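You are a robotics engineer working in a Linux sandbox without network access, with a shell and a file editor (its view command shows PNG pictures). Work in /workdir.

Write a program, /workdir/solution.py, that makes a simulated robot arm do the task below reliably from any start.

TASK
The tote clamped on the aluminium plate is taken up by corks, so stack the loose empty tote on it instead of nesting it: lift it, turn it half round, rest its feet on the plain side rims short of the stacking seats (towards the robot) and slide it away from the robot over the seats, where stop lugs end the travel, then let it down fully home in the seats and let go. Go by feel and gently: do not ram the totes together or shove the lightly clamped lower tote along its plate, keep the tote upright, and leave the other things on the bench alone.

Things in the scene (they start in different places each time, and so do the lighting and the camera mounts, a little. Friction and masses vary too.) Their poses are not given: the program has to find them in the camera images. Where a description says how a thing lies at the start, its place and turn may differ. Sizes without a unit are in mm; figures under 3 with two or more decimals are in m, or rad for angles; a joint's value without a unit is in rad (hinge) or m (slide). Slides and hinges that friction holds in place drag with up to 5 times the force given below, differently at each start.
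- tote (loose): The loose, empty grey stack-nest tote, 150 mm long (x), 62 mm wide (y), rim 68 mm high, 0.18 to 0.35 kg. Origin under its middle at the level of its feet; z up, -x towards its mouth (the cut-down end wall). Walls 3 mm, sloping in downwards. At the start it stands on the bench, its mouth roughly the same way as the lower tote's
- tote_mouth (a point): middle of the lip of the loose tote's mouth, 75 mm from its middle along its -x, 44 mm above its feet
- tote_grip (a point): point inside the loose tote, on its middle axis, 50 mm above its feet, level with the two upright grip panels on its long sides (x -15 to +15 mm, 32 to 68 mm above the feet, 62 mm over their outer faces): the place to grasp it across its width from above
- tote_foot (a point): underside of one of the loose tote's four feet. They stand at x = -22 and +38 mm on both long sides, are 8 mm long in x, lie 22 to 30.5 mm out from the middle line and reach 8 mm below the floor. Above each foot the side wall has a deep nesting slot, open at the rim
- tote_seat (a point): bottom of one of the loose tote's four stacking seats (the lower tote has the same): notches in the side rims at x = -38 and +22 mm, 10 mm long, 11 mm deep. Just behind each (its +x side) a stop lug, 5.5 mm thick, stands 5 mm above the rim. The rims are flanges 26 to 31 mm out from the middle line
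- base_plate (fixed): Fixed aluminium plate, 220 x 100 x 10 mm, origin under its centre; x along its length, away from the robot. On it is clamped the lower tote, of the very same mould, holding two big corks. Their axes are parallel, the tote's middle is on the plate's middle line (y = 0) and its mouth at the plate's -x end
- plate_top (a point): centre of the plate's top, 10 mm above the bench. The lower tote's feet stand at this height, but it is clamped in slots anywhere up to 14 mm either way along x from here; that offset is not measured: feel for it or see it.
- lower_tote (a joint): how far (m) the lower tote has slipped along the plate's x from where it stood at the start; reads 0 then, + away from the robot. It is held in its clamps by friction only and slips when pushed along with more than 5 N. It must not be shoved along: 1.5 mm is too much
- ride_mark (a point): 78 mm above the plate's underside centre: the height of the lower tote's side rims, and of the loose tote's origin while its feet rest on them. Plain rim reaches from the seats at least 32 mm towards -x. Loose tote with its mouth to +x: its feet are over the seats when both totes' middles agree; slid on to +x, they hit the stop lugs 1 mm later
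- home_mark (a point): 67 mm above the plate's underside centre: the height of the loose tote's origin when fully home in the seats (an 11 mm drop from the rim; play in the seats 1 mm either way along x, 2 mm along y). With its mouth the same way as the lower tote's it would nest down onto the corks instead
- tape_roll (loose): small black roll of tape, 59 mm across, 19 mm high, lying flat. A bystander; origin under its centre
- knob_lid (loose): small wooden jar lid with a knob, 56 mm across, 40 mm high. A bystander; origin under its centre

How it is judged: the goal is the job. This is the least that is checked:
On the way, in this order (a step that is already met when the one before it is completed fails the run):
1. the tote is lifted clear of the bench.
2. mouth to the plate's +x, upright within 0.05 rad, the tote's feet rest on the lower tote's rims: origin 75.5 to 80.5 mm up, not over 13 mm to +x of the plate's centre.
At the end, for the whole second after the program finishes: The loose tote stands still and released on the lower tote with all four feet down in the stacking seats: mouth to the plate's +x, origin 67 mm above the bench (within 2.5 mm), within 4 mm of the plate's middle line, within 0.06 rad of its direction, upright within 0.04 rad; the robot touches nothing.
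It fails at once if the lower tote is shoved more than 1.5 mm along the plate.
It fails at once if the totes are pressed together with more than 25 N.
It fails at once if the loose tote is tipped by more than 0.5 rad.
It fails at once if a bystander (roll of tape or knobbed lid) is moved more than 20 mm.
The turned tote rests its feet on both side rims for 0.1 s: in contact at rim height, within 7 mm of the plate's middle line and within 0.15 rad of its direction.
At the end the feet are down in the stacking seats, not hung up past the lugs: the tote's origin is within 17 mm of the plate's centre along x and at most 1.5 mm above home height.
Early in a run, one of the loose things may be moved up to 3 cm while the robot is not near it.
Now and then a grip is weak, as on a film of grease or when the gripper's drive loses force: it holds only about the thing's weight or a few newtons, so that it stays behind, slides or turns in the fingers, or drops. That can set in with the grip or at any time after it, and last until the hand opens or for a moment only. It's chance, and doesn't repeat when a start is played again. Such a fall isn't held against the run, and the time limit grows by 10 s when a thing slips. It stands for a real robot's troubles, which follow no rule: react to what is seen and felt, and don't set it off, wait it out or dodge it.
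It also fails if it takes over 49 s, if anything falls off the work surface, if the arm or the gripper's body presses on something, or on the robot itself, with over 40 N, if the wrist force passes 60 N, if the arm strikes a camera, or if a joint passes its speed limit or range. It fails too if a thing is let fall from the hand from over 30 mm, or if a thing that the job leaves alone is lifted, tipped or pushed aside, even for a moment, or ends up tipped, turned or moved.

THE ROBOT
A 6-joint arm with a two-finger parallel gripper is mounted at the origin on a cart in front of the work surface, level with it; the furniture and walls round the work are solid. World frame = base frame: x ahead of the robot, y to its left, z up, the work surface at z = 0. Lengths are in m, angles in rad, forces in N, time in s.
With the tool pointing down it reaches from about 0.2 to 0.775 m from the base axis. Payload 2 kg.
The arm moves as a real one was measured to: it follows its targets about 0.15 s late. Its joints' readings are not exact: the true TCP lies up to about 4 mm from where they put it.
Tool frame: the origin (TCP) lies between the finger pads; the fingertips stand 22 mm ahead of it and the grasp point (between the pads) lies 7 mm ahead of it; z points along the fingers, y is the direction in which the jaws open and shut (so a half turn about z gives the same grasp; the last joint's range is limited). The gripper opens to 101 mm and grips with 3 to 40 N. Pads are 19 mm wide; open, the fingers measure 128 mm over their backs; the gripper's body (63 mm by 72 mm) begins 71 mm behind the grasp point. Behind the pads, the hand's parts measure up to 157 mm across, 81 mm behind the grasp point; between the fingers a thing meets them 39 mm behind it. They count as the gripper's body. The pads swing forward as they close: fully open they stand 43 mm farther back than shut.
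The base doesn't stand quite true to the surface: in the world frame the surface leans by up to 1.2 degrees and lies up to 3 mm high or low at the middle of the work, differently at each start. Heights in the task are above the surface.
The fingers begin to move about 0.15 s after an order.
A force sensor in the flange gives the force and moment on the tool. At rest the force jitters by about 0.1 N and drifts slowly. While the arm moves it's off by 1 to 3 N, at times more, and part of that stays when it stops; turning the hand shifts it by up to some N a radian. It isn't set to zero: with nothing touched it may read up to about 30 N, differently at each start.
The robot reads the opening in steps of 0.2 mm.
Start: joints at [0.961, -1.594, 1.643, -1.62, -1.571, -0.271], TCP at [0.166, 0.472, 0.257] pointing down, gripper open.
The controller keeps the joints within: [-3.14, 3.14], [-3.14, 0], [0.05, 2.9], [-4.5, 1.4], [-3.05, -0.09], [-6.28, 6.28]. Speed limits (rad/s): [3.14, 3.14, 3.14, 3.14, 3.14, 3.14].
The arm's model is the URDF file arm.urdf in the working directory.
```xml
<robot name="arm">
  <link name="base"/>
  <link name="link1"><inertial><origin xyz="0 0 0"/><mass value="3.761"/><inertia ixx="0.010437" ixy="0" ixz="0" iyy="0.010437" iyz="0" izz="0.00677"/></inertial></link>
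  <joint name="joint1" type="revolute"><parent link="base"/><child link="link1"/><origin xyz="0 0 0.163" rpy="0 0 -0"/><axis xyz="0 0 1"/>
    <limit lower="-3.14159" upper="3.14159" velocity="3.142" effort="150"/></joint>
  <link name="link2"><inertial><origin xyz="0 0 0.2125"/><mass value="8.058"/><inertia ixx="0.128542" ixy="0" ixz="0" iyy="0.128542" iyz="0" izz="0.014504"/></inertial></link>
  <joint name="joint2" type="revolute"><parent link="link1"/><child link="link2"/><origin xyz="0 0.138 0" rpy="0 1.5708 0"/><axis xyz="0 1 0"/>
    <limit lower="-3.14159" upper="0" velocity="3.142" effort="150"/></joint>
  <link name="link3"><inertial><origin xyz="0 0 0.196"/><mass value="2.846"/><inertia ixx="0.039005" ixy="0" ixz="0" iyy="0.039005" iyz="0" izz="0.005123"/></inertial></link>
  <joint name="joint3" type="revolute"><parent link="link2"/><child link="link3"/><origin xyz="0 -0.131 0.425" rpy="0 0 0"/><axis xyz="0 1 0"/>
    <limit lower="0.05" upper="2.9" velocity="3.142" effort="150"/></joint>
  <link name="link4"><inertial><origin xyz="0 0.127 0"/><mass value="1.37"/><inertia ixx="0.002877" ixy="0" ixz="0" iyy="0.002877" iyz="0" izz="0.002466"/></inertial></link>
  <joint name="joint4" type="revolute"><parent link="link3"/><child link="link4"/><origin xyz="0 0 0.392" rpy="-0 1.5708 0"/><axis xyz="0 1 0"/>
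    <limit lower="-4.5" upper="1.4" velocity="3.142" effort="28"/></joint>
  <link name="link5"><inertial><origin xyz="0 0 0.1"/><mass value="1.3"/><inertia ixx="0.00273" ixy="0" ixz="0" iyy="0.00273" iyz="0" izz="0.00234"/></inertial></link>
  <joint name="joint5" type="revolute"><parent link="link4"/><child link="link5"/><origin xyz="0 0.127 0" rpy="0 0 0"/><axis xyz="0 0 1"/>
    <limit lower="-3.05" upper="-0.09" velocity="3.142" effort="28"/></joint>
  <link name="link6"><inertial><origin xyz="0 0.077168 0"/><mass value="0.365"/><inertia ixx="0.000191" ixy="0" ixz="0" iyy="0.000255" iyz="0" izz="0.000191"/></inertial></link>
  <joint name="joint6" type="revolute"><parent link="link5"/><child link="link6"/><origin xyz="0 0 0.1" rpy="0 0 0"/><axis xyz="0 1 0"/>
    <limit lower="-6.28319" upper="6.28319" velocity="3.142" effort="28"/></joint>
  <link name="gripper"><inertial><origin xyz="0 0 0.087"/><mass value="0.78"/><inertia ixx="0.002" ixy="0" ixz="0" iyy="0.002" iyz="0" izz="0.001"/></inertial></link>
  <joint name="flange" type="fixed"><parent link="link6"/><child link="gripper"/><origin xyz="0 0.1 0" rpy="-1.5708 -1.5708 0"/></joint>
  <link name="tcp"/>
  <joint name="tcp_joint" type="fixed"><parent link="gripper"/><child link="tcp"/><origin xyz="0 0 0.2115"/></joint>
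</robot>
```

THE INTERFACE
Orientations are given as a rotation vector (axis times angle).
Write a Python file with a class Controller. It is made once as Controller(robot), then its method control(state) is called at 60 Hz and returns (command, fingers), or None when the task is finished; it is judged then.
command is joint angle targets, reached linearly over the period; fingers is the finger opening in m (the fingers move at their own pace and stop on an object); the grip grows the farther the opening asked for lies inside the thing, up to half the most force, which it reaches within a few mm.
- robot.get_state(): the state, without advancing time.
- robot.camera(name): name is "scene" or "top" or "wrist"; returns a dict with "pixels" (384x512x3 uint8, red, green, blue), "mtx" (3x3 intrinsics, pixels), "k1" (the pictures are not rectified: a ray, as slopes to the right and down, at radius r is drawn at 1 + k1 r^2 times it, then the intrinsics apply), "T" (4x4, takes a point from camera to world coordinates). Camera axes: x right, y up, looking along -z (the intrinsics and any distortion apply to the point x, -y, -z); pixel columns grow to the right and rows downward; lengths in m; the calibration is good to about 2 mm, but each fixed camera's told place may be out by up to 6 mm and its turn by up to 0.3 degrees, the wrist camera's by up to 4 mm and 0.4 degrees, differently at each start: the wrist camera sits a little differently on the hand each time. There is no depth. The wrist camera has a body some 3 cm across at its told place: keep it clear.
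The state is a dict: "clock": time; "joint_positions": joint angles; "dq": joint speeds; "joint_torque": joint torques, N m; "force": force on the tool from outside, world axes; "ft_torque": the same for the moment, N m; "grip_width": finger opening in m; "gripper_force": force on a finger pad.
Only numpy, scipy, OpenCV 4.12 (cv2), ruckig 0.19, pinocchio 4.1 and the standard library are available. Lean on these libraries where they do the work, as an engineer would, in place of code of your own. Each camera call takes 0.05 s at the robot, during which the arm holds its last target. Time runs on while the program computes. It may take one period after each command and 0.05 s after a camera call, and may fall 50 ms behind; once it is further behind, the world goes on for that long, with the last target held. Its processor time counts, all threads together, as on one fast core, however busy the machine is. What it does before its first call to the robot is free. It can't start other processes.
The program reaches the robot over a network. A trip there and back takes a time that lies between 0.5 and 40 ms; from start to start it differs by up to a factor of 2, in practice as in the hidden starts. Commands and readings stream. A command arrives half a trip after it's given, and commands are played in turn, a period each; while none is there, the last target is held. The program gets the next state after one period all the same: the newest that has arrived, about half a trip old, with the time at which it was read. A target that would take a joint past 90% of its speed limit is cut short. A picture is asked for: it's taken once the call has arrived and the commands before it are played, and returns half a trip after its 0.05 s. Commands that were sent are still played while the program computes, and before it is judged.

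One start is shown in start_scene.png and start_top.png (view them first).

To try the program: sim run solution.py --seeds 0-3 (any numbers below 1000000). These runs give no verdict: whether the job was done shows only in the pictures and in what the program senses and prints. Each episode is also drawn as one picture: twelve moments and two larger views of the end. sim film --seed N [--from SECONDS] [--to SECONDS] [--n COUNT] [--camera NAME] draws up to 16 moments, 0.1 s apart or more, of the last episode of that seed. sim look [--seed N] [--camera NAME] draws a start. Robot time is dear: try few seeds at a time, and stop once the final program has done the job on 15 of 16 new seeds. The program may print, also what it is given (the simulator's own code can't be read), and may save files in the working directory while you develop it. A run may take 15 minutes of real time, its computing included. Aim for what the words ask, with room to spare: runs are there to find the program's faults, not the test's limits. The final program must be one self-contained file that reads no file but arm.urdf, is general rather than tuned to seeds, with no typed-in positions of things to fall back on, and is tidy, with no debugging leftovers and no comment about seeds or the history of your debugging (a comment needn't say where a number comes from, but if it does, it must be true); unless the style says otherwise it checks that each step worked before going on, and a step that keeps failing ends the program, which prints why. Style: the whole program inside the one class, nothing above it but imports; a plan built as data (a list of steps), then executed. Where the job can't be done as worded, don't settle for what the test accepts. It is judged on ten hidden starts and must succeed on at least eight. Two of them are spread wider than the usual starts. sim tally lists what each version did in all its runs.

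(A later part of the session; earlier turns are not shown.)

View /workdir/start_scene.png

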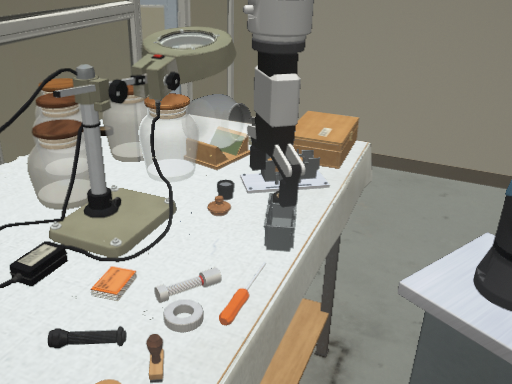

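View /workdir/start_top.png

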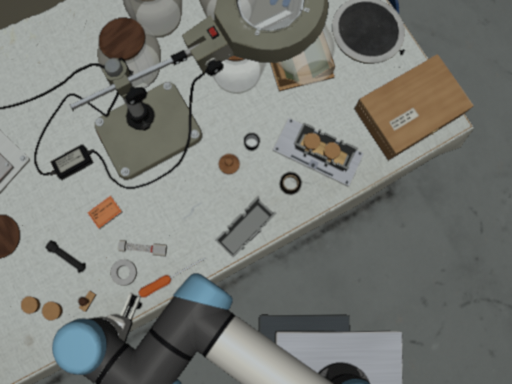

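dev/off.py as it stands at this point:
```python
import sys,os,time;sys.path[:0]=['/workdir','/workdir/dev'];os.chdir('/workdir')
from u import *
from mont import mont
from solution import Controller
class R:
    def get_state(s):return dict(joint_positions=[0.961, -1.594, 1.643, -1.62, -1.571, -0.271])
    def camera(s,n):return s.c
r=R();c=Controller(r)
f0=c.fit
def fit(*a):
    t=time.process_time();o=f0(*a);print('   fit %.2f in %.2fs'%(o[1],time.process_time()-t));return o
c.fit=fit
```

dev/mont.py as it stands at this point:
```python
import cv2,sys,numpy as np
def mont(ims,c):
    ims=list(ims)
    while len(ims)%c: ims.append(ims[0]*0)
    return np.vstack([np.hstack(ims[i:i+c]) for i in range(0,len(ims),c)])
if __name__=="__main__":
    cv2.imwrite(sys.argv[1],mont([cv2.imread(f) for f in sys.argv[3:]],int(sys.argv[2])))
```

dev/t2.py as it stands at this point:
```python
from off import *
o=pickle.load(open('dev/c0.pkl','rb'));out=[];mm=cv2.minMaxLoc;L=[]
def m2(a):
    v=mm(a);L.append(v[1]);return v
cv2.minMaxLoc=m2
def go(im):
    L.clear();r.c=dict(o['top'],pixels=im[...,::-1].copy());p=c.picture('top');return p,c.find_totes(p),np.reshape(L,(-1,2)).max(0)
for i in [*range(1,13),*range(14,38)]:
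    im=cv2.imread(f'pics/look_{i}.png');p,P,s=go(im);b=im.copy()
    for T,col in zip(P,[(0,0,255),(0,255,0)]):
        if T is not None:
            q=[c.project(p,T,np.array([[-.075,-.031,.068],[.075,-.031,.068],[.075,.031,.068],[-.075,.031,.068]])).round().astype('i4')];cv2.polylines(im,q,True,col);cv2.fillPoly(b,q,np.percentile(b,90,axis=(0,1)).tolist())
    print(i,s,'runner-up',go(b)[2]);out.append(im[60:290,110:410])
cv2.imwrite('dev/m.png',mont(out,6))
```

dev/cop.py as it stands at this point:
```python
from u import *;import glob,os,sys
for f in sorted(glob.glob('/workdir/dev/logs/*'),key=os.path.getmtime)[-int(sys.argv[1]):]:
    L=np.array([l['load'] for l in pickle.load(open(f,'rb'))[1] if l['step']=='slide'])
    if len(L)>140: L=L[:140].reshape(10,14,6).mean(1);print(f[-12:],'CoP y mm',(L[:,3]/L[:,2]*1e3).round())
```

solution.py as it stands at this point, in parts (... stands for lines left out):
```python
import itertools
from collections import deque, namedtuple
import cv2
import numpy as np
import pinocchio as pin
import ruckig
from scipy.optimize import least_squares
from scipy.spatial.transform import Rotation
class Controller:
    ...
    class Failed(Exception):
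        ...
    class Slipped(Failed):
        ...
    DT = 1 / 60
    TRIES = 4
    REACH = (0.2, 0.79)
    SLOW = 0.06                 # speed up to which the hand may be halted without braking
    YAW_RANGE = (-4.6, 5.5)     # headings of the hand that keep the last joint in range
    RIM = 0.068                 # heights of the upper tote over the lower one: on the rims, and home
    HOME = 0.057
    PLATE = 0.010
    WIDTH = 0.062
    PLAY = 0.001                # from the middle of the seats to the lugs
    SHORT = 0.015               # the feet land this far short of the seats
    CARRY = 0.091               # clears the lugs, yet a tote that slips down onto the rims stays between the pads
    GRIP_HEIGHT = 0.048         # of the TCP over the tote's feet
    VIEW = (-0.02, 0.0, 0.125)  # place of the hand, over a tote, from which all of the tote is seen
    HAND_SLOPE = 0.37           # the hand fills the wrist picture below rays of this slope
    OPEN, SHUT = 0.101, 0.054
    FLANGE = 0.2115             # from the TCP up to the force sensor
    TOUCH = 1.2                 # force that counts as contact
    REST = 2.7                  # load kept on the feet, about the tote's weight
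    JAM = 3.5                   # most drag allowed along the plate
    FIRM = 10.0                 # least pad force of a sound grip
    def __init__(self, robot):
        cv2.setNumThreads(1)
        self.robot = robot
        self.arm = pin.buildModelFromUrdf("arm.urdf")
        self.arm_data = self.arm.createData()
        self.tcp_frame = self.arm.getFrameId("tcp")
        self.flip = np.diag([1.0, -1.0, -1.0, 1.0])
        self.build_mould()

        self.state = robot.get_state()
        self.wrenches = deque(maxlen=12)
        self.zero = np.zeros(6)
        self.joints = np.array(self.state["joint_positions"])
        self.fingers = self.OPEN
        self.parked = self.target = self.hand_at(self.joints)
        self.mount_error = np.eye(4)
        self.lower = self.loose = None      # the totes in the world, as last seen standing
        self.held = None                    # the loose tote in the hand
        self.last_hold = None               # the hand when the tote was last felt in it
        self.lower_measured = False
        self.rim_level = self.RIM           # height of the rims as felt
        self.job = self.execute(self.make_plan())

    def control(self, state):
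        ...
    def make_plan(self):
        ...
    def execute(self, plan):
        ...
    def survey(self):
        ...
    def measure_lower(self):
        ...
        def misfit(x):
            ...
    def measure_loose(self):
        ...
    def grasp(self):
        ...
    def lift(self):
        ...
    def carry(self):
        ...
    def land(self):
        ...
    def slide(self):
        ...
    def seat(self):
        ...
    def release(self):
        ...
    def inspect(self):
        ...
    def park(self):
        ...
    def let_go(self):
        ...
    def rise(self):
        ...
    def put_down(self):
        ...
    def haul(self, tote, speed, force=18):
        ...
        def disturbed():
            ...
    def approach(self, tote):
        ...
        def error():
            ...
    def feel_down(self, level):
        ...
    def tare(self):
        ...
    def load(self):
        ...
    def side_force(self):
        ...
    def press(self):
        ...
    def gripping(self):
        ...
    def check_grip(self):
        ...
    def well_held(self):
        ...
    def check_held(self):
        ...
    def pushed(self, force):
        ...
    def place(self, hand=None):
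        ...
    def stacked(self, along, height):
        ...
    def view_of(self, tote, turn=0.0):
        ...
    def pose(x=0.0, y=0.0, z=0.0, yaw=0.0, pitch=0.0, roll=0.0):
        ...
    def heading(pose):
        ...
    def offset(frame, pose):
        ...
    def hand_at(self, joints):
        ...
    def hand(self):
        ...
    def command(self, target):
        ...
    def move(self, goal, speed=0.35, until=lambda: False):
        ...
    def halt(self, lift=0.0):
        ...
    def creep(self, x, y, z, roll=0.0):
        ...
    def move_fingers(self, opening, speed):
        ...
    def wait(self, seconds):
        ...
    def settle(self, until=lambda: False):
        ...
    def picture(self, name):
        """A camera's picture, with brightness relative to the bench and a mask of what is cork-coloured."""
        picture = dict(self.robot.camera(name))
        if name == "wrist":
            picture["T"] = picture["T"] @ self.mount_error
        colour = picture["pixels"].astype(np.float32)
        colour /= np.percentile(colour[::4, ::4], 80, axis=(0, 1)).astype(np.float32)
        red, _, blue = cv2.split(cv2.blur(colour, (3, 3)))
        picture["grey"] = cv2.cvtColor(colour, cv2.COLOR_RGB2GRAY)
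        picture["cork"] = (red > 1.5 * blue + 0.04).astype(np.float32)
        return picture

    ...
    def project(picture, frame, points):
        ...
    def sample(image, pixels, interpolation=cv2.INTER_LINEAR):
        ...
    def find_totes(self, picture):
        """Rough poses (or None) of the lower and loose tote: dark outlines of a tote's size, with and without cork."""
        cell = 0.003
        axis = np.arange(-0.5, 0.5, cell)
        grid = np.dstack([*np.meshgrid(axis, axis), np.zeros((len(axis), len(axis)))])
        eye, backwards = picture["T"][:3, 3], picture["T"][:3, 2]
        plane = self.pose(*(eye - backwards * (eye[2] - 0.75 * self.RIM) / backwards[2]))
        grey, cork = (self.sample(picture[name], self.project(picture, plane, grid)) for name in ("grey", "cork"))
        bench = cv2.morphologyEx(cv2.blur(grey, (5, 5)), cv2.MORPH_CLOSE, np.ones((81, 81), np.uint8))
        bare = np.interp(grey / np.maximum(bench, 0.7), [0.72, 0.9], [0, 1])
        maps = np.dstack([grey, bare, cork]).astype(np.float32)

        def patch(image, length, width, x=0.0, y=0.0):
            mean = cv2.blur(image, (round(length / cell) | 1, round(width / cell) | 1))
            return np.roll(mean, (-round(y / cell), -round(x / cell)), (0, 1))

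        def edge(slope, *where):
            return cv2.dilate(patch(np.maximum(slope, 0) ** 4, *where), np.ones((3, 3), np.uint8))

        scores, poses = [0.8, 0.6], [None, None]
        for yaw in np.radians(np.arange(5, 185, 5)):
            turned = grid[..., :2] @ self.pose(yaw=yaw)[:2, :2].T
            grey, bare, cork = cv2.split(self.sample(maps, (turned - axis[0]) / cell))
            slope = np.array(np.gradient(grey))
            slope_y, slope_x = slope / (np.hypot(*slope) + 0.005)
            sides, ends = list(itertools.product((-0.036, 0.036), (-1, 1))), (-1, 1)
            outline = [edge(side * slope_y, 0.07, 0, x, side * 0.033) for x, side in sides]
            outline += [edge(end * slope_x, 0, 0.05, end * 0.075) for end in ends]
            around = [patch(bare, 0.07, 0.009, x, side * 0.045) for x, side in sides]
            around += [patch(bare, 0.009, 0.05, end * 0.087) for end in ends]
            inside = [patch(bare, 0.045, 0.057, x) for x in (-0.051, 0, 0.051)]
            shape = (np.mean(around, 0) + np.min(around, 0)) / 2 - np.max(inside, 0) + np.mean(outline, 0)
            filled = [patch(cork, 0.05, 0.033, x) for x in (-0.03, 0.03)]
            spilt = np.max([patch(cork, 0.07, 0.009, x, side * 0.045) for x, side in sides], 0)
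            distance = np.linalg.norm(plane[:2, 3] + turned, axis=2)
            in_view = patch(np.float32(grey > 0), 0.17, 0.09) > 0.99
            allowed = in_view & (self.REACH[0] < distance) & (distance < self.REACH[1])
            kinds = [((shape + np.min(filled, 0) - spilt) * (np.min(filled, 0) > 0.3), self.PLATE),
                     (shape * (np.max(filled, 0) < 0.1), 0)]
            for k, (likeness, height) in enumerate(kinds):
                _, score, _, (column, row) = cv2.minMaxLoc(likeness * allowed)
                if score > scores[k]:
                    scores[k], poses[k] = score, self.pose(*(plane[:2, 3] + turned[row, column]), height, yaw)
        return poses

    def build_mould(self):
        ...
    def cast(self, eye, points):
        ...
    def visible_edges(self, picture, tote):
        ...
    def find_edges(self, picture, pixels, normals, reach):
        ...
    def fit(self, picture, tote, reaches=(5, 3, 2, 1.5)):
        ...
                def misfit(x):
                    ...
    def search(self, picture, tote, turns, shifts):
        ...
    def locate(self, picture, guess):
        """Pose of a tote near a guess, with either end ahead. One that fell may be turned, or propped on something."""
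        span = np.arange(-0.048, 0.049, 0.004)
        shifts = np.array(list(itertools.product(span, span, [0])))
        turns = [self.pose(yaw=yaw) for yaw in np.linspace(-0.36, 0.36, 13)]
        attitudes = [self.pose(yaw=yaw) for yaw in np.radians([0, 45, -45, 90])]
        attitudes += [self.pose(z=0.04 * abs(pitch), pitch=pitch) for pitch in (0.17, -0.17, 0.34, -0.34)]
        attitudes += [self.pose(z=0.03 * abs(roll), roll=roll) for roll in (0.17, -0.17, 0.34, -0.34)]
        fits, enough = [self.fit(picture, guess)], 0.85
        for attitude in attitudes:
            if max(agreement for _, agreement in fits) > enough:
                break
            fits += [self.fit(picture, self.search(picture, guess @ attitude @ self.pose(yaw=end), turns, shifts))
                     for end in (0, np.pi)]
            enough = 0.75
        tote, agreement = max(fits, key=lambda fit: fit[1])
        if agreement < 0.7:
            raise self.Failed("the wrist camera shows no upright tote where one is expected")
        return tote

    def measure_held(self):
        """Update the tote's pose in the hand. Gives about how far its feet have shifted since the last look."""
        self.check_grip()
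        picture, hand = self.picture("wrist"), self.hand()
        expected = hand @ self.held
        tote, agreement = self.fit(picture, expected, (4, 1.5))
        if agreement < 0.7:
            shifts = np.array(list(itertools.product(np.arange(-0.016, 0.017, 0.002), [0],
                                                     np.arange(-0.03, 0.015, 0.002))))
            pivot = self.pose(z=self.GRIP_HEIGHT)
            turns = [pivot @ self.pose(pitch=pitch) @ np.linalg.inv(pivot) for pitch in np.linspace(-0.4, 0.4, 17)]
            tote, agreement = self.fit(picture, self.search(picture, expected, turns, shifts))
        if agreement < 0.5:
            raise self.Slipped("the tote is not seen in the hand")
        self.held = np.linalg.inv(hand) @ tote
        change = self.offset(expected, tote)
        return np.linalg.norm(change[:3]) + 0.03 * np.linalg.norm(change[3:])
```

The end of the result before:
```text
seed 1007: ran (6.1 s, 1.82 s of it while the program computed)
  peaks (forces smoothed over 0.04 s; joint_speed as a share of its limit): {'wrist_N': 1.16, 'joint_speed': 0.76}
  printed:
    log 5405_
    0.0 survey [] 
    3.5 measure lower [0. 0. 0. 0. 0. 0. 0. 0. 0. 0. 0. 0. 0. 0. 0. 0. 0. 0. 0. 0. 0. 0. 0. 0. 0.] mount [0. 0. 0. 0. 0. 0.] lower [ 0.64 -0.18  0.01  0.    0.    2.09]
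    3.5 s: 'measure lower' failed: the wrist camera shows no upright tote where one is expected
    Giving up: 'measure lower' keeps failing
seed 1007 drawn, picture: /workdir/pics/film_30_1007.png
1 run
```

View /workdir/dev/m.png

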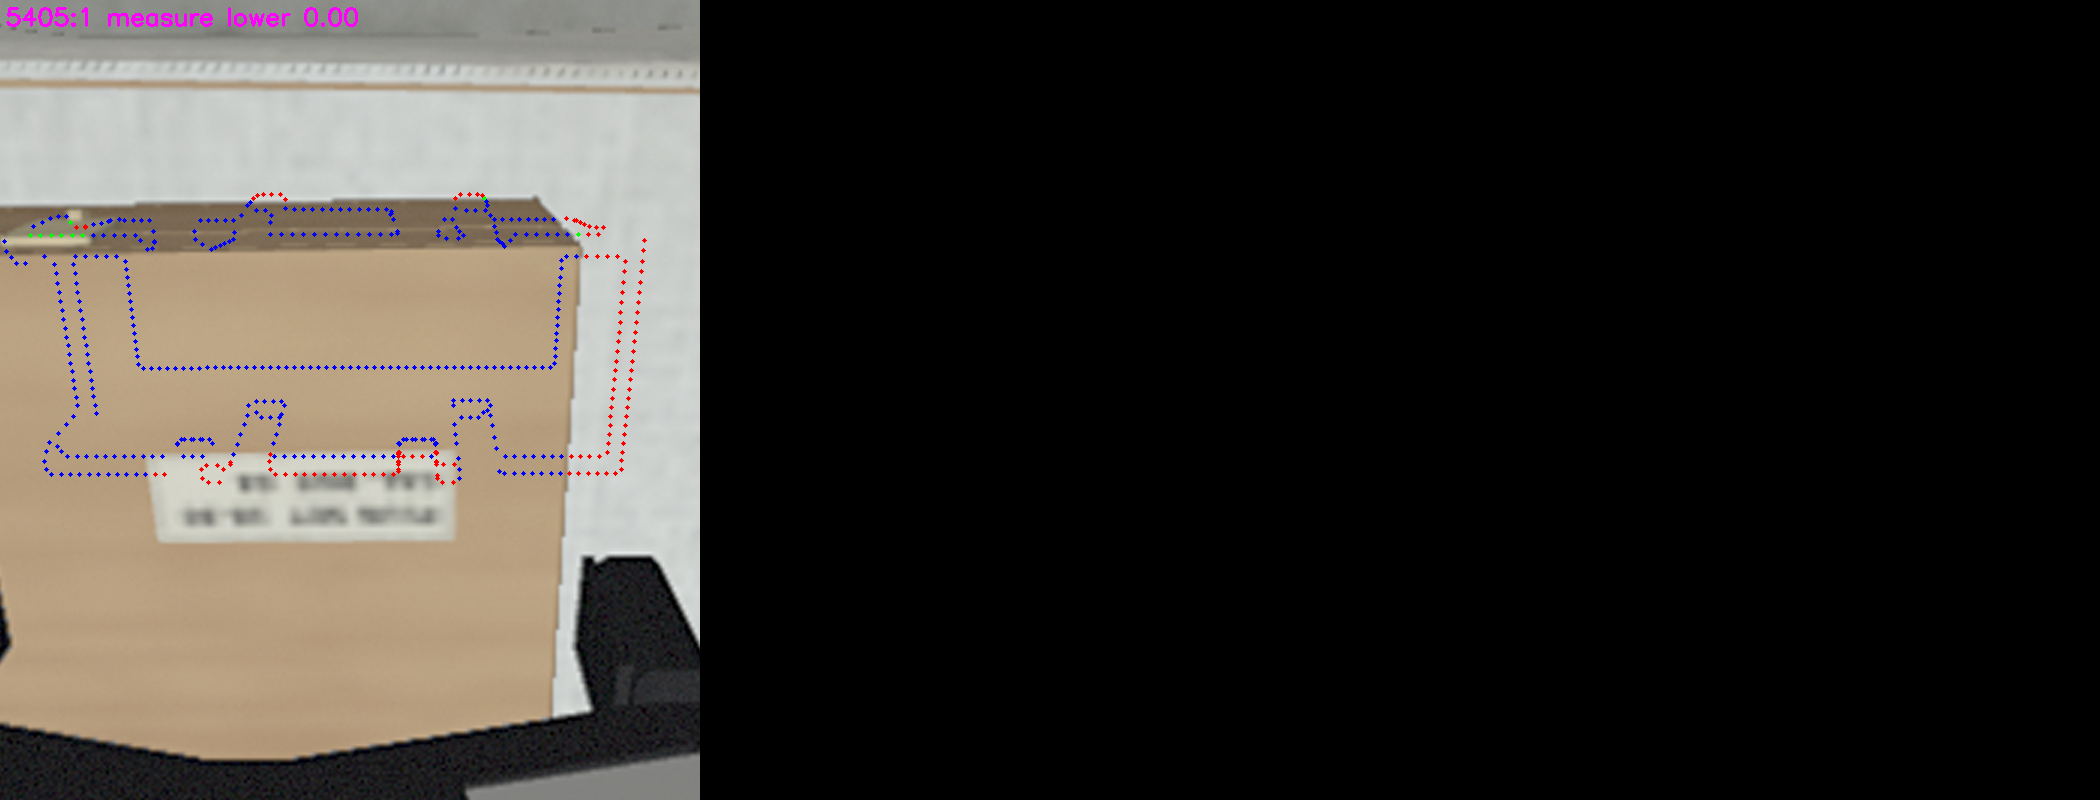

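```bash
cd /workdir; python3 - <<'E'
s=open('solution.py').read()
def rep(a,b):
    global s
    assert s.count(a)==1,a;s=s.replace(a,b)
rep("spilt = np.max([patch(cork, 0.07, 0.009, x, side * 0.045) for x, side in sides], 0)",
"# Cork colour round about, in tote areas: much of it means some large wooden thing.\n            spilt = 4 * patch(cork, 0.22, 0.17) - patch(cork, 0.15, self.WIDTH)")
rep("np.min(filled, 0) - spilt)","np.min(filled, 0) - 1.5 * spilt)")
rep("""            kinds = [""","""            for spot in self.empty_spots:
                allowed &= np.linalg.norm(plane[:2, 3] + turned - spot, axis=2) > 0.03
            kinds = [""")
rep("        self.lower_measured = False\n","        self.empty_spots = []               # where the wrist camera saw nothing like a tote\n        self.lower_measured = False\n")
rep("""        if agreement < 0.7:
            raise self.Failed("the wrist""","""        if agreement < 0.3:
            self.empty_spots.append(guess[:2, 3])
        if agreement < 0.7:
            raise self.Failed("the wrist""")
open('solution.py','w').write(s)
E
for s in $(seq 40 75); do sim look --seed $s --camera top >/dev/null; done; sim look --seed 1007 --camera top
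sed -i 's/range(14,38)/range(14,75)/; s/mont(out,6)/mont(out[-36:],6)/' dev/t2.py; OPENBLAS_NUM_THREADS=1 python3 dev/t2.py
```

View /workdir/dev/m.png

```text
picture: /workdir/pics/look_74.png
1 [2.5973 1.6131] runner-up [0.9032 0.6038]
2 [2.2862 1.7587] runner-up [0.9416 0.7983]
3 [2.388  1.7434] runner-up [0.903  0.6273]
4 [2.2876 1.6705] runner-up [0.8807 0.7218]
5 [2.5384 1.7198] runner-up [0.9399 0.698 ]
6 [2.3053 1.5798] runner-up [0.8644 0.7354]
7 [2.356  1.6598] runner-up [0.8709 0.6019]
8 [2.4302 1.7391] runner-up [0.9492 0.9197]
9 [2.4606 1.5878] runner-up [0.9235 0.6555]
10 [2.3831 1.0999] runner-up [0.8738 0.706 ]
11 [2.4767 1.7457] runner-up [0.8669 0.661 ]
12 [2.3481 1.7572] runner-up [0.9304 0.6303]
14 [2.5772 1.7754] runner-up [0.9053 0.6421]
15 [2.5151 1.6105] runner-up [0.8783 0.8831]
16 [2.3386 1.7614] runner-up [0.9046 0.7605]
17 [2.2572 1.1149] runner-up [0.9398 0.6995]
18 [2.3729 1.6905] runner-up [0.8698 0.7533]
19 [2.4232 1.7436] runner-up [0.9197 0.8414]
20 [2.434  1.5878] runner-up [0.8616 0.6735]
21 [2.5924 1.5684] runner-up [0.8455 0.69  ]
22 [2.4233 1.7427] runner-up [0.8615 0.7493]
23 [2.2936 1.5078] runner-up [0.8758 0.7958]
24 [2.3963 1.6964] runner-up [0.8851 0.7551]
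25 [2.4877 1.6319] runner-up [0.917  0.6147]
26 [2.4866 1.0932] runner-up [0.8774 0.8775]
27 [2.1465 1.7485] runner-up [0.9022 0.6192]
28 [2.4745 1.649 ] runner-up [0.875  0.7036]
29 [2.309  1.7309] runner-up [0.8859 0.7879]
30 [2.5569 1.7392] runner-up [0.9393 0.682 ]
31 [2.5424 1.8557] runner-up [0.9166 0.6204]
32 [2.4556 1.7646] runner-up [0.881  0.7156]
33 [2.3694 1.4934] runner-up [0.8782 0.6366]
34 [2.5333 1.5947] runner-up [0.8928 0.6949]
35 [2.4685 1.4916] runner-up [0.8641 0.6307]
36 [2.4321 1.6878] runner-up [0.8947 0.8552]
37 [2.2046 1.3923] runner-up [0.8897 0.7276]
38 [2.4254 1.5297] runner-up [0.921  0.6941]
39 [2.3792 1.7039] runner-up [0.8955 0.6056]
40 [2.318  1.4857] runner-up [0.9048 0.6439]
41 [2.4174 1.5405] runner-up [0.9113 0.8429]
42 [2.3024 1.7675] runner-up [0.8681 0.6998]
43 [2.5399 1.7483] runner-up [0.8962 0.6411]
44 [2.3901 1.727 ] runner-up [0.9135 0.7534]
45 [2.4442 1.6709] runner-up [0.8963 0.655 ]
46 [2.5395 1.7531] runner-up [0.9095 0.6436]
47 [2.5204 1.6895] runner-up [0.8786 0.6438]
48 [2.5322 1.7584] runner-up [0.8894 0.7868]
49 [2.1867 1.0749] runner-up [0.918  0.7199]
50 [2.5423 1.7004] runner-up [0.8708 0.6438]
51 [2.5826 1.742 ] runner-up [0.8908 0.6362]
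52 [2.2652 1.723 ] runner-up [0.8707 0.6703]
53 [2.4217 1.5561] runner-up [0.9119 0.8699]
54 [2.3868 1.7653] runner-up [0.8901 0.6569]
55 [2.5233 1.7065] runner-up [0.8875 0.6773]
56 [2.3835 1.777 ] runner-up [0.8745 0.8537]
57 [2.4119 1.4962] runner-up [0.8737 0.6242]
58 [2.3998 1.6335] runner-up [0.8958 0.8425]
59 [2.3244 1.1093] runner-up [0.8953 0.7165]
60 [2.5559 1.546 ] runner-up [0.897  0.6791]
61 [2.1829 1.7357] runner-up [0.8585 0.6733]
62 [2.2993 1.4921] runner-up [0.8842 0.7729]
63 [2.5768 1.7869] runner-up [0.8842 0.6387]
64 [0.9055 1.4949] runner-up [1.9818 0.7568]
65 [2.4202 1.7356] runner-up [0.8609 0.8653]
66 [2.5082 1.8338] runner-up [0.8726 0.633 ]
67 [2.3297 1.4072] runner-up [0.8817 0.8912]
68 [2.3649 1.8119] runner-up [0.8914 0.6797]
69 [0.9273 1.5676] runner-up [0.8558 1.448 ]
70 [2.2777 1.8105] runner-up [0.8701 0.7012]
71 [2.3493 1.8123] runner-up [0.893  0.6264]
72 [2.3484 1.8149] runner-up [0.8889 0.7405]
73 [2.4324 1.5134] runner-up [0.8592 0.635 ]
74 [0.8811 1.834 ] runner-up [0.8414 0.8808]
```

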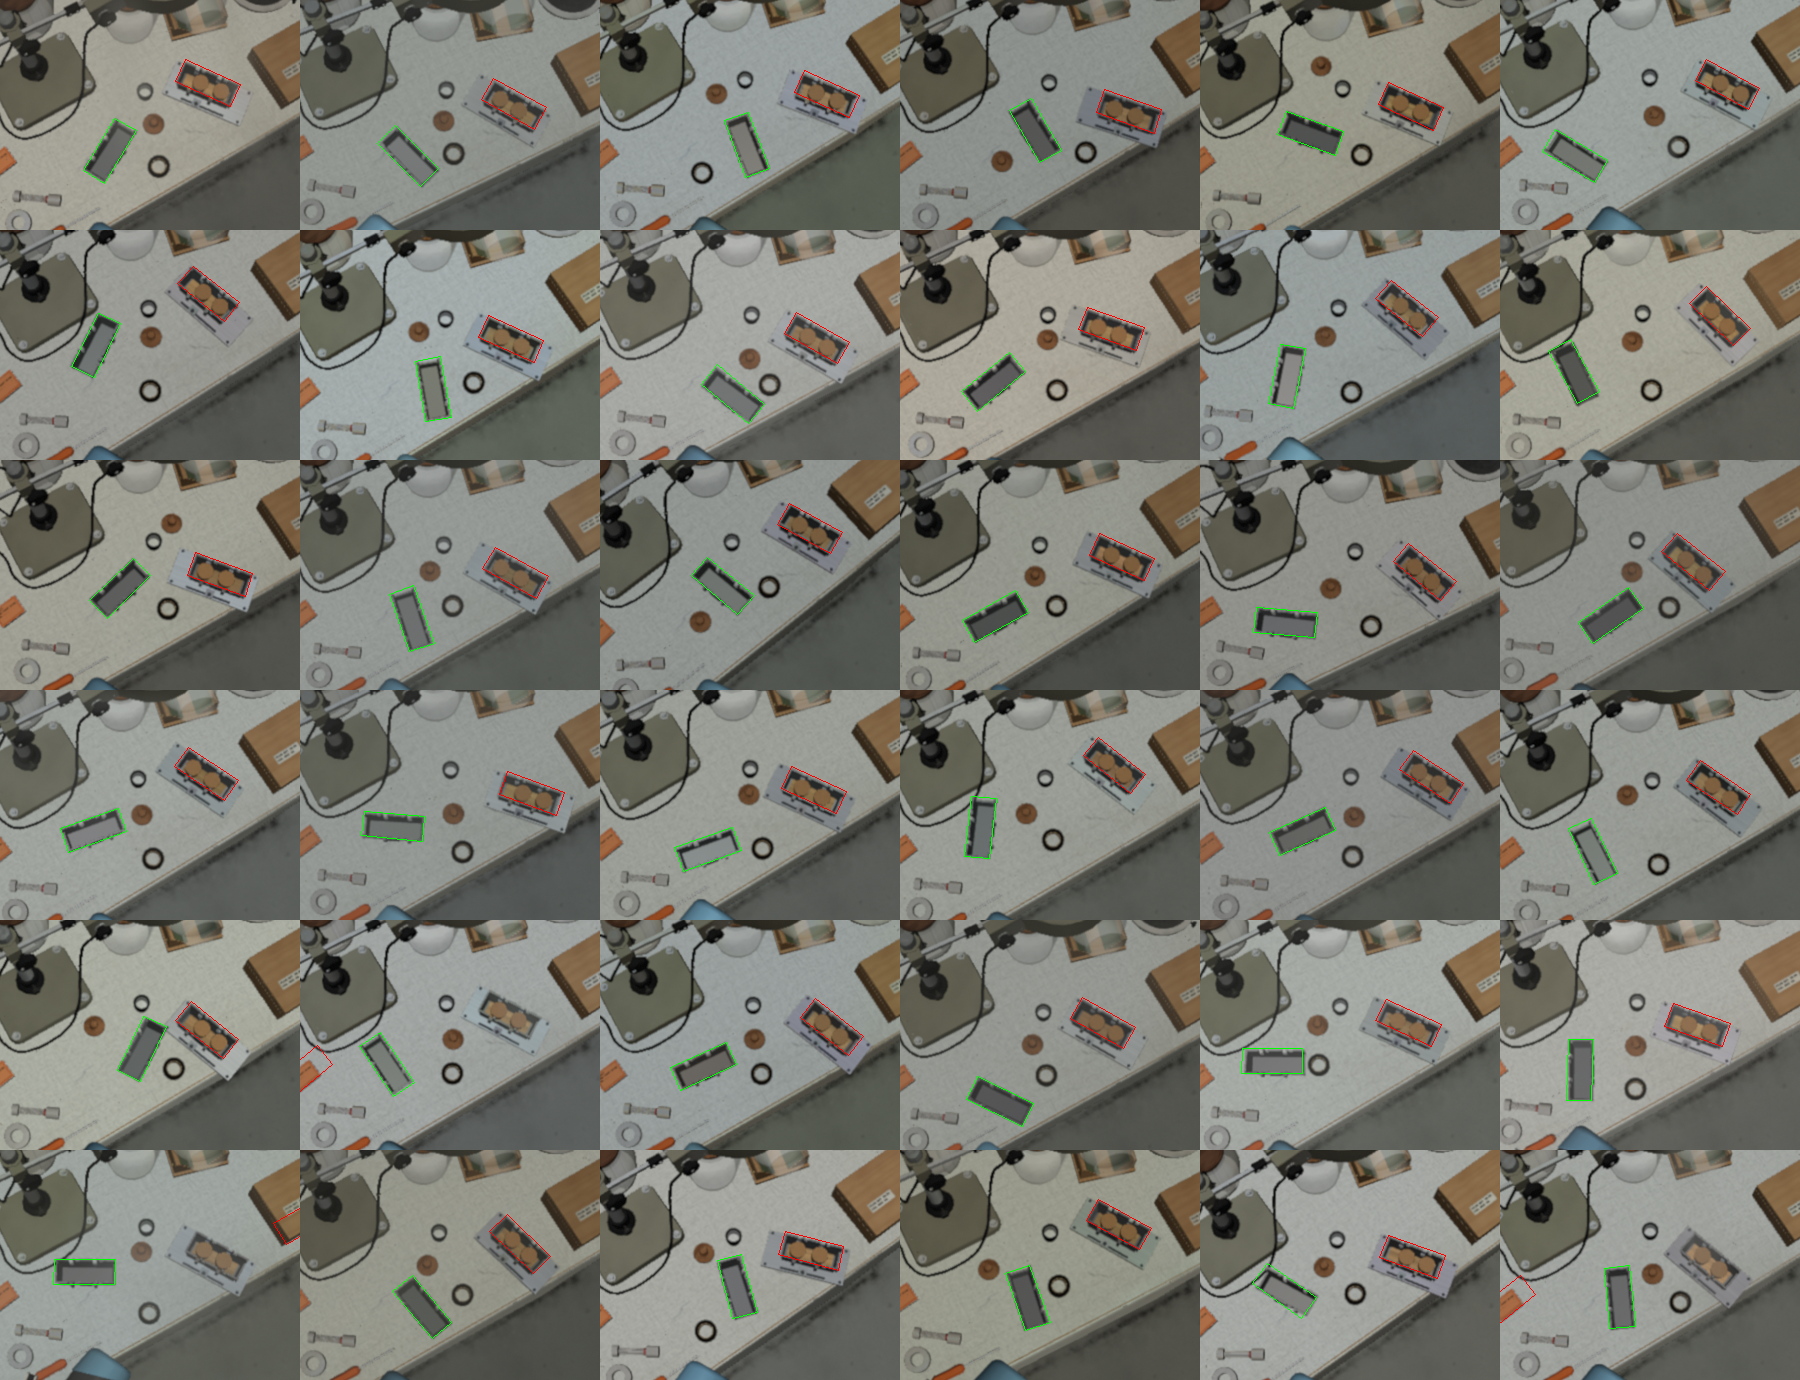

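```bash
cd /workdir; sed -i 's/(red > 1.5 \* blue + 0.04)/(red > 1.1 * blue + 0.1)/' solution.py; cat > dev/t4.py <<'E'
from off import *
o=pickle.load(open('dev/c0.pkl','rb'));rows=[]
for i in [*range(1,13),*range(14,75)]:
    im=cv2.imread(f'pics/look_{i}.png')[...,::-1].copy();r.c=dict(o['top'],pixels=im);p=c.picture('top');P=c.find_totes(p)
    col=im.astype('f4');col/=np.percentile(col[::4,::4],80,axis=(0,1)).astype('f4');d=cv2.blur(col[...,0]-1.1*col[...,2],(3,3))
    g=np.dstack([*np.meshgrid(np.linspace(-.05,.05,20),np.linspace(-.014,.014,8)),np.full((8,20),.05)])
    rows.append([i,np.median(c.sample(d,c.project(p,P[0],g))),np.percentile(c.sample(d,c.project(p,P[1],g)),90)])
a=np.array(rows);print('cork lowest',a[a[:,1].argsort()[:6]]);print('loose highest',a[a[:,2].argsort()[-5:]])
E
export OPENBLAS_NUM_THREADS=1; python3 dev/t4.py; python3 dev/t2.py | tr -d '[]' | awk '{print $1,$2,$2-$5,$3,$3-$6}' > dev/o.txt; sort -k3 -n dev/o.txt | head -4; sort -k5 -n dev/o.txt | head -5
cat > dev/t5.py <<'E'
from off import *;import glob
for f in glob.glob('dev/logs/*'):
    o=[]
    for m in pickle.load(open(f,'rb'))[0]:
        if 'fits' not in m: continue
        _,T,a=max(m['fits'],key=lambda f:f[2])
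        if a<.6: continue
        r.c=m;T2,b=f0(c.picture('wrist'),T);o.append((b-a,np.abs(c.offset(T,T2)[:3]).max()*1e3))
    if o:print(f,np.min(o,0),np.max(o,0))
E
python3 dev/t5.py
```

```text
cork lowest [[74.      0.2363 -0.0783]
 [69.      0.243  -0.0495]
 [64.      0.2564 -0.0624]
 [52.      0.2645 -0.0813]
 [37.      0.2801 -0.0181]
 [66.      0.2823 -0.0756]]
loose highest [[41.      0.3553  0.0061]
 [46.      0.3351  0.0108]
 [ 9.      0.3503  0.0128]
 [ 6.      0.3471  0.0156]
 [65.      0.3501  0.0156]]
27 2.2178 1.271 1.7485 1.1293
74 2.2048 1.2845 1.834 0.9966
49 2.2438 1.285 1.0749 0.355
2 2.3114 1.3306 1.7587 0.9604
26 2.5243 1.6133 1.0932 0.2157
49 2.2438 1.285 1.0749 0.355
59 2.3489 1.4178 1.1093 0.3928
10 2.4335 1.5226 1.0999 0.3939
17 2.4307 1.4968 1.1149 0.4154
dev/logs/s3_.pkl [-0.007  0.001] [0.0098 0.0381]
dev/logs/1347_.pkl [-0.0081  0.0006] [0.0072 0.0355]
dev/logs/0_3512.pkl [-0.0038  0.0004] [0.0207 0.0342]
dev/logs/4_3273.pkl [-0.0037  0.0013] [0.0102 0.0193]
dev/logs/3355_.pkl [-0.0096  0.001 ] [0.0069 0.0334]
dev/logs/8801_.pkl [-0.0095  0.0018] [0.0213 0.0491]
dev/logs/3_1372.pkl [-0.0116  0.0012] [0.0035 0.0803]
dev/logs/2_891.pkl [-0.0148  0.0019] [0.0311 0.0412]
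dev/logs/1_1051.pkl [-0.0037  0.0019] [0.0058 0.0106]
dev/logs/6_1847.pkl [-0.0031  0.0018] [0.0086 0.0547]
dev/logs/3_265.pkl [-0.0061  0.002 ] [0.0058 0.0127]
dev/logs/s4_.pkl [-0.0029  0.001 ] [0.0103 0.0143]
```

```bash
cd /workdir; sed -i 's/scores, poses = \[0.8, 0.6\]/scores, poses = [1.3, 0.6]/' solution.py; python3 -c "import sys;sys.path.insert(0,'dev');import off" && sim run solution.py --seeds 2000-2007 | grep -v drawn
```

```text
seed 2000: ran (31.5 s, 1.19 s of it while the program computed)
  peaks (forces smoothed over 0.04 s; joint_speed as a share of its limit): {'wrist_N': 3.3, 'joint_speed': 0.68}
  printed:
    Seen from home: -0.2 mm along, -0.7 mm across, +0.3 mm up
    30.1 s: the tote is stacked
seed 2001: ran (29.58 s, 1.21 s of it while the program computed)
  peaks (forces smoothed over 0.04 s; joint_speed as a share of its limit): {'wrist_N': 4.07, 'joint_speed': 0.73}
  printed:
    Seen from home: +0.0 mm along, -0.5 mm across, +0.2 mm up
    28.2 s: the tote is stacked
seed 2002: ran (37.09 s, 1.02 s of it while the program computed)
  peaks (forces smoothed over 0.04 s; joint_speed as a share of its limit): {'wrist_N': 3.01, 'joint_speed': 0.68}
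  printed:
    13.7 s: 'lift' failed: the tote has left the fingers
    Seen from home: -0.4 mm along, -0.5 mm across, -0.2 mm up
    35.7 s: the tote is stacked
seed 2003: ran (31.21 s, 1.09 s of it while the program computed)
  peaks (forces smoothed over 0.04 s; joint_speed as a share of its limit): {'wrist_N': 4.13, 'joint_speed': 0.75}
  printed:
    Seen from home: -0.3 mm along, -0.7 mm across, +0.4 mm up
    29.8 s: the tote is stacked
seed 2004: ran (32.03 s, 0.75 s of it while the program computed)
  peaks (forces smoothed over 0.04 s; joint_speed as a share of its limit): {'wrist_N': 3.55, 'joint_speed': 0.69}
  printed:
    Seen from home: -0.1 mm along, -0.4 mm across, +0.2 mm up
    30.6 s: the tote is stacked
seed 2005: ran (30.66 s, 0.73 s of it while the program computed)
  peaks (forces smoothed over 0.04 s; joint_speed as a share of its limit): {'wrist_N': 4.32, 'joint_speed': 0.72}
  printed:
    Seen from home: +0.0 mm along, -0.5 mm across, +0.3 mm up
    29.2 s: the tote is stacked
seed 2006: ran (32.53 s, 1.27 s of it while the program computed)
  peaks (forces smoothed over 0.04 s; joint_speed as a share of its limit): {'wrist_N': 3.18, 'joint_speed': 0.62}
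  printed:
    Seen from home: -0.2 mm along, -0.3 mm across, +0.2 mm up
    31.1 s: the tote is stacked
seed 2007: ran (31.84 s, 0.92 s of it while the program computed)
  peaks (forces smoothed over 0.04 s; joint_speed as a share of its limit): {'wrist_N': 2.93, 'joint_speed': 0.67}
  printed:
    Seen from home: +0.1 mm along, -0.5 mm across, +0.3 mm up
    30.4 s: the tote is stacked
8 run
```

```bash
cd /workdir; sim run solution.py --seeds 2008-2015 | grep -v drawn; sim tally; python3 - <<'E'
import cv2,glob,sys;sys.path.insert(0,'dev');from mont import mont
cv2.imwrite('dev/m.png',mont([cv2.resize(cv2.imread(glob.glob(f'pics/film_*_{s}.png')[0])[675:],None,fx=.55,fy=.55,interpolation=cv2.INTER_AREA) for s in range(2000,2016)],3))
E
```

View /workdir/dev/m.png

```text
seed 2008: ran (32.53 s, 0.97 s of it while the program computed)
  peaks (forces smoothed over 0.04 s; joint_speed as a share of its limit): {'wrist_N': 4.24, 'joint_speed': 0.64}
  printed:
    Seen from home: -0.2 mm along, -0.4 mm across, +0.3 mm up
    31.1 s: the tote is stacked
seed 2009: ran (31.72 s, 1.25 s of it while the program computed)
  peaks (forces smoothed over 0.04 s; joint_speed as a share of its limit): {'wrist_N': 3.97, 'joint_speed': 0.68}
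  printed:
    Seen from home: +0.1 mm along, -0.8 mm across, +0.4 mm up
    30.3 s: the tote is stacked
seed 2010: ran (28.04 s, 0.93 s of it while the program computed)
  peaks (forces smoothed over 0.04 s; joint_speed as a share of its limit): {'wrist_N': 3.38, 'joint_speed': 0.7}
  printed:
    Seen from home: -0.2 mm along, -0.3 mm across, +0.2 mm up
    26.6 s: the tote is stacked
seed 2011: ran (36.45 s, 1.19 s of it while the program computed)
  peaks (forces smoothed over 0.04 s; joint_speed as a share of its limit): {'wrist_N': 3.52, 'joint_speed': 0.7}
  printed:
    12.2 s: 'lift' failed: the tote has slipped in the fingers
    Seen from home: -0.1 mm along, -0.3 mm across, +0.1 mm up
    35.0 s: the tote is stacked
seed 2012: ran (30.72 s, 0.72 s of it while the program computed)
  peaks (forces smoothed over 0.04 s; joint_speed as a share of its limit): {'wrist_N': 4.02, 'joint_speed': 0.71}
  printed:
    Seen from home: +0.2 mm along, -0.6 mm across, +0.4 mm up
    29.3 s: the tote is stacked
seed 2013: ran (31.17 s, 1.04 s of it while the program computed)
  peaks (forces smoothed over 0.04 s; joint_speed as a share of its limit): {'wrist_N': 3.95, 'joint_speed': 0.73}
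  printed:
    Seen from home: -0.3 mm along, -0.5 mm across, +0.2 mm up
    29.8 s: the tote is stacked
seed 2014: ran (30.54 s, 1.02 s of it while the program computed)
  peaks (forces smoothed over 0.04 s; joint_speed as a share of its limit): {'wrist_N': 3.68, 'joint_speed': 0.73}
  printed:
    Seen from home: +0.1 mm along, -0.7 mm across, +0.1 mm up
    29.1 s: the tote is stacked
seed 2015: ran (30.52 s, 0.92 s of it while the program computed)
  peaks (forces smoothed over 0.04 s; joint_speed as a share of its limit): {'wrist_N': 3.86, 'joint_speed': 0.72}
  printed:
    Seen from home: -0.4 mm along, -0.4 mm across, -0.3 mm up
    29.1 s: the tote is stacked
8 run
versions 1-3: 4 runs
version 4, dev/logged.py: 4 runs, on seeds 1-4; peak wrist force 0 N, highest fall 0 mm, largest shift of a thing to be left alone 0 mm
version 5, dev/logged.py: 1 runs, on seeds 1; peak wrist force 4 N, highest fall 0 mm, largest shift of a thing to be left alone 0 mm
version 6, dev/logged.py: 6 runs, on seeds 2-7; peak wrist force 4 N, highest fall 0 mm, largest shift of a thing to be left alone 0 mm
version 7, dev/logged.py: 1 runs, on seeds 9; peak wrist force 4 N, highest fall 50 mm, largest shift of a thing to be left alone 11 mm
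version 8, dev/logged.py: 1 runs, on seeds 15; peak wrist force 23 N, highest fall 23 mm, largest shift of a thing to be left alone 1 mm
version 9, dev/logged.py: 1 runs, on seeds 23; peak wrist force 3 N, highest fall 0 mm, largest shift of a thing to be left alone 0 mm
version 10, dev/logged.py: 1 runs, on seeds 9; peak wrist force 4 N, highest fall 54 mm, largest shift of a thing to be left alone 12 mm
version 11, dev/logged.py: 1 runs, on seeds 15; peak wrist force 41 N, highest fall 16 mm, largest shift of a thing to be left alone 1 mm
version 12, dev/logged.py: 1 runs, on seeds 15; peak wrist force 4 N, highest fall 13 mm, largest shift of a thing to be left alone 1 mm
version 13, solution.py: 8 runs, on seeds 1000-1007; peak wrist force 4 N, highest fall 0 mm, largest shift of a thing to be left alone 0 mm
version 14, dev/logged.py: 1 runs, on seeds 1007; peak wrist force 1 N, highest fall 0 mm, largest shift of a thing to be left alone 0 mm
version 15, solution.py as it stands: 16 runs, on seeds 2000-2015; peak wrist force 4 N, highest fall 0 mm, largest shift of a thing to be left alone 0 mm
```

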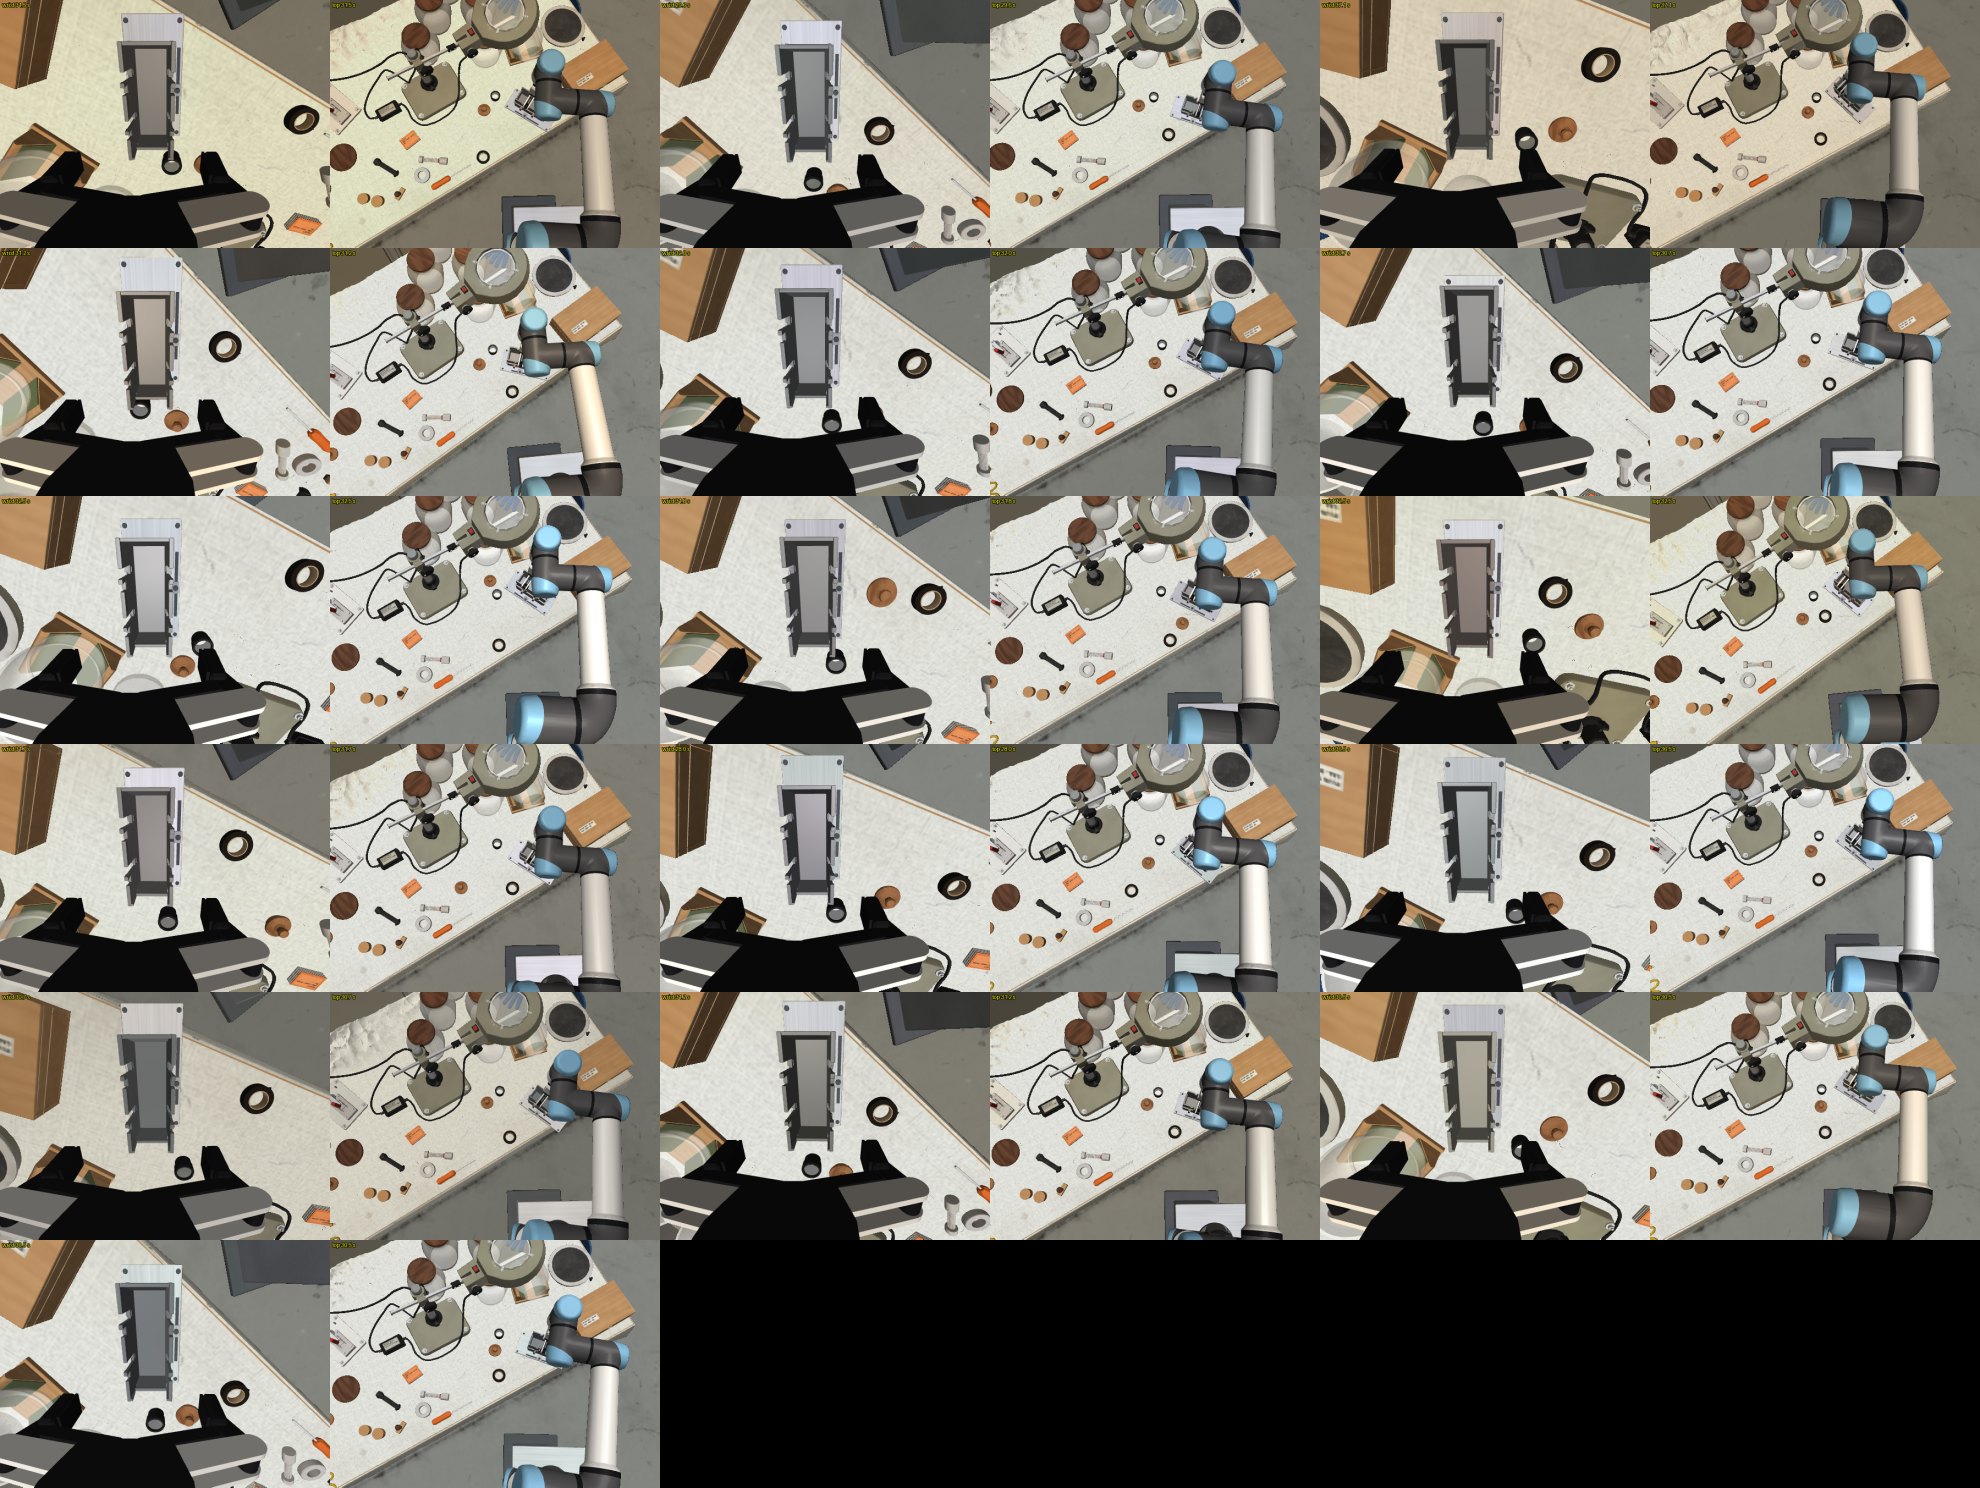

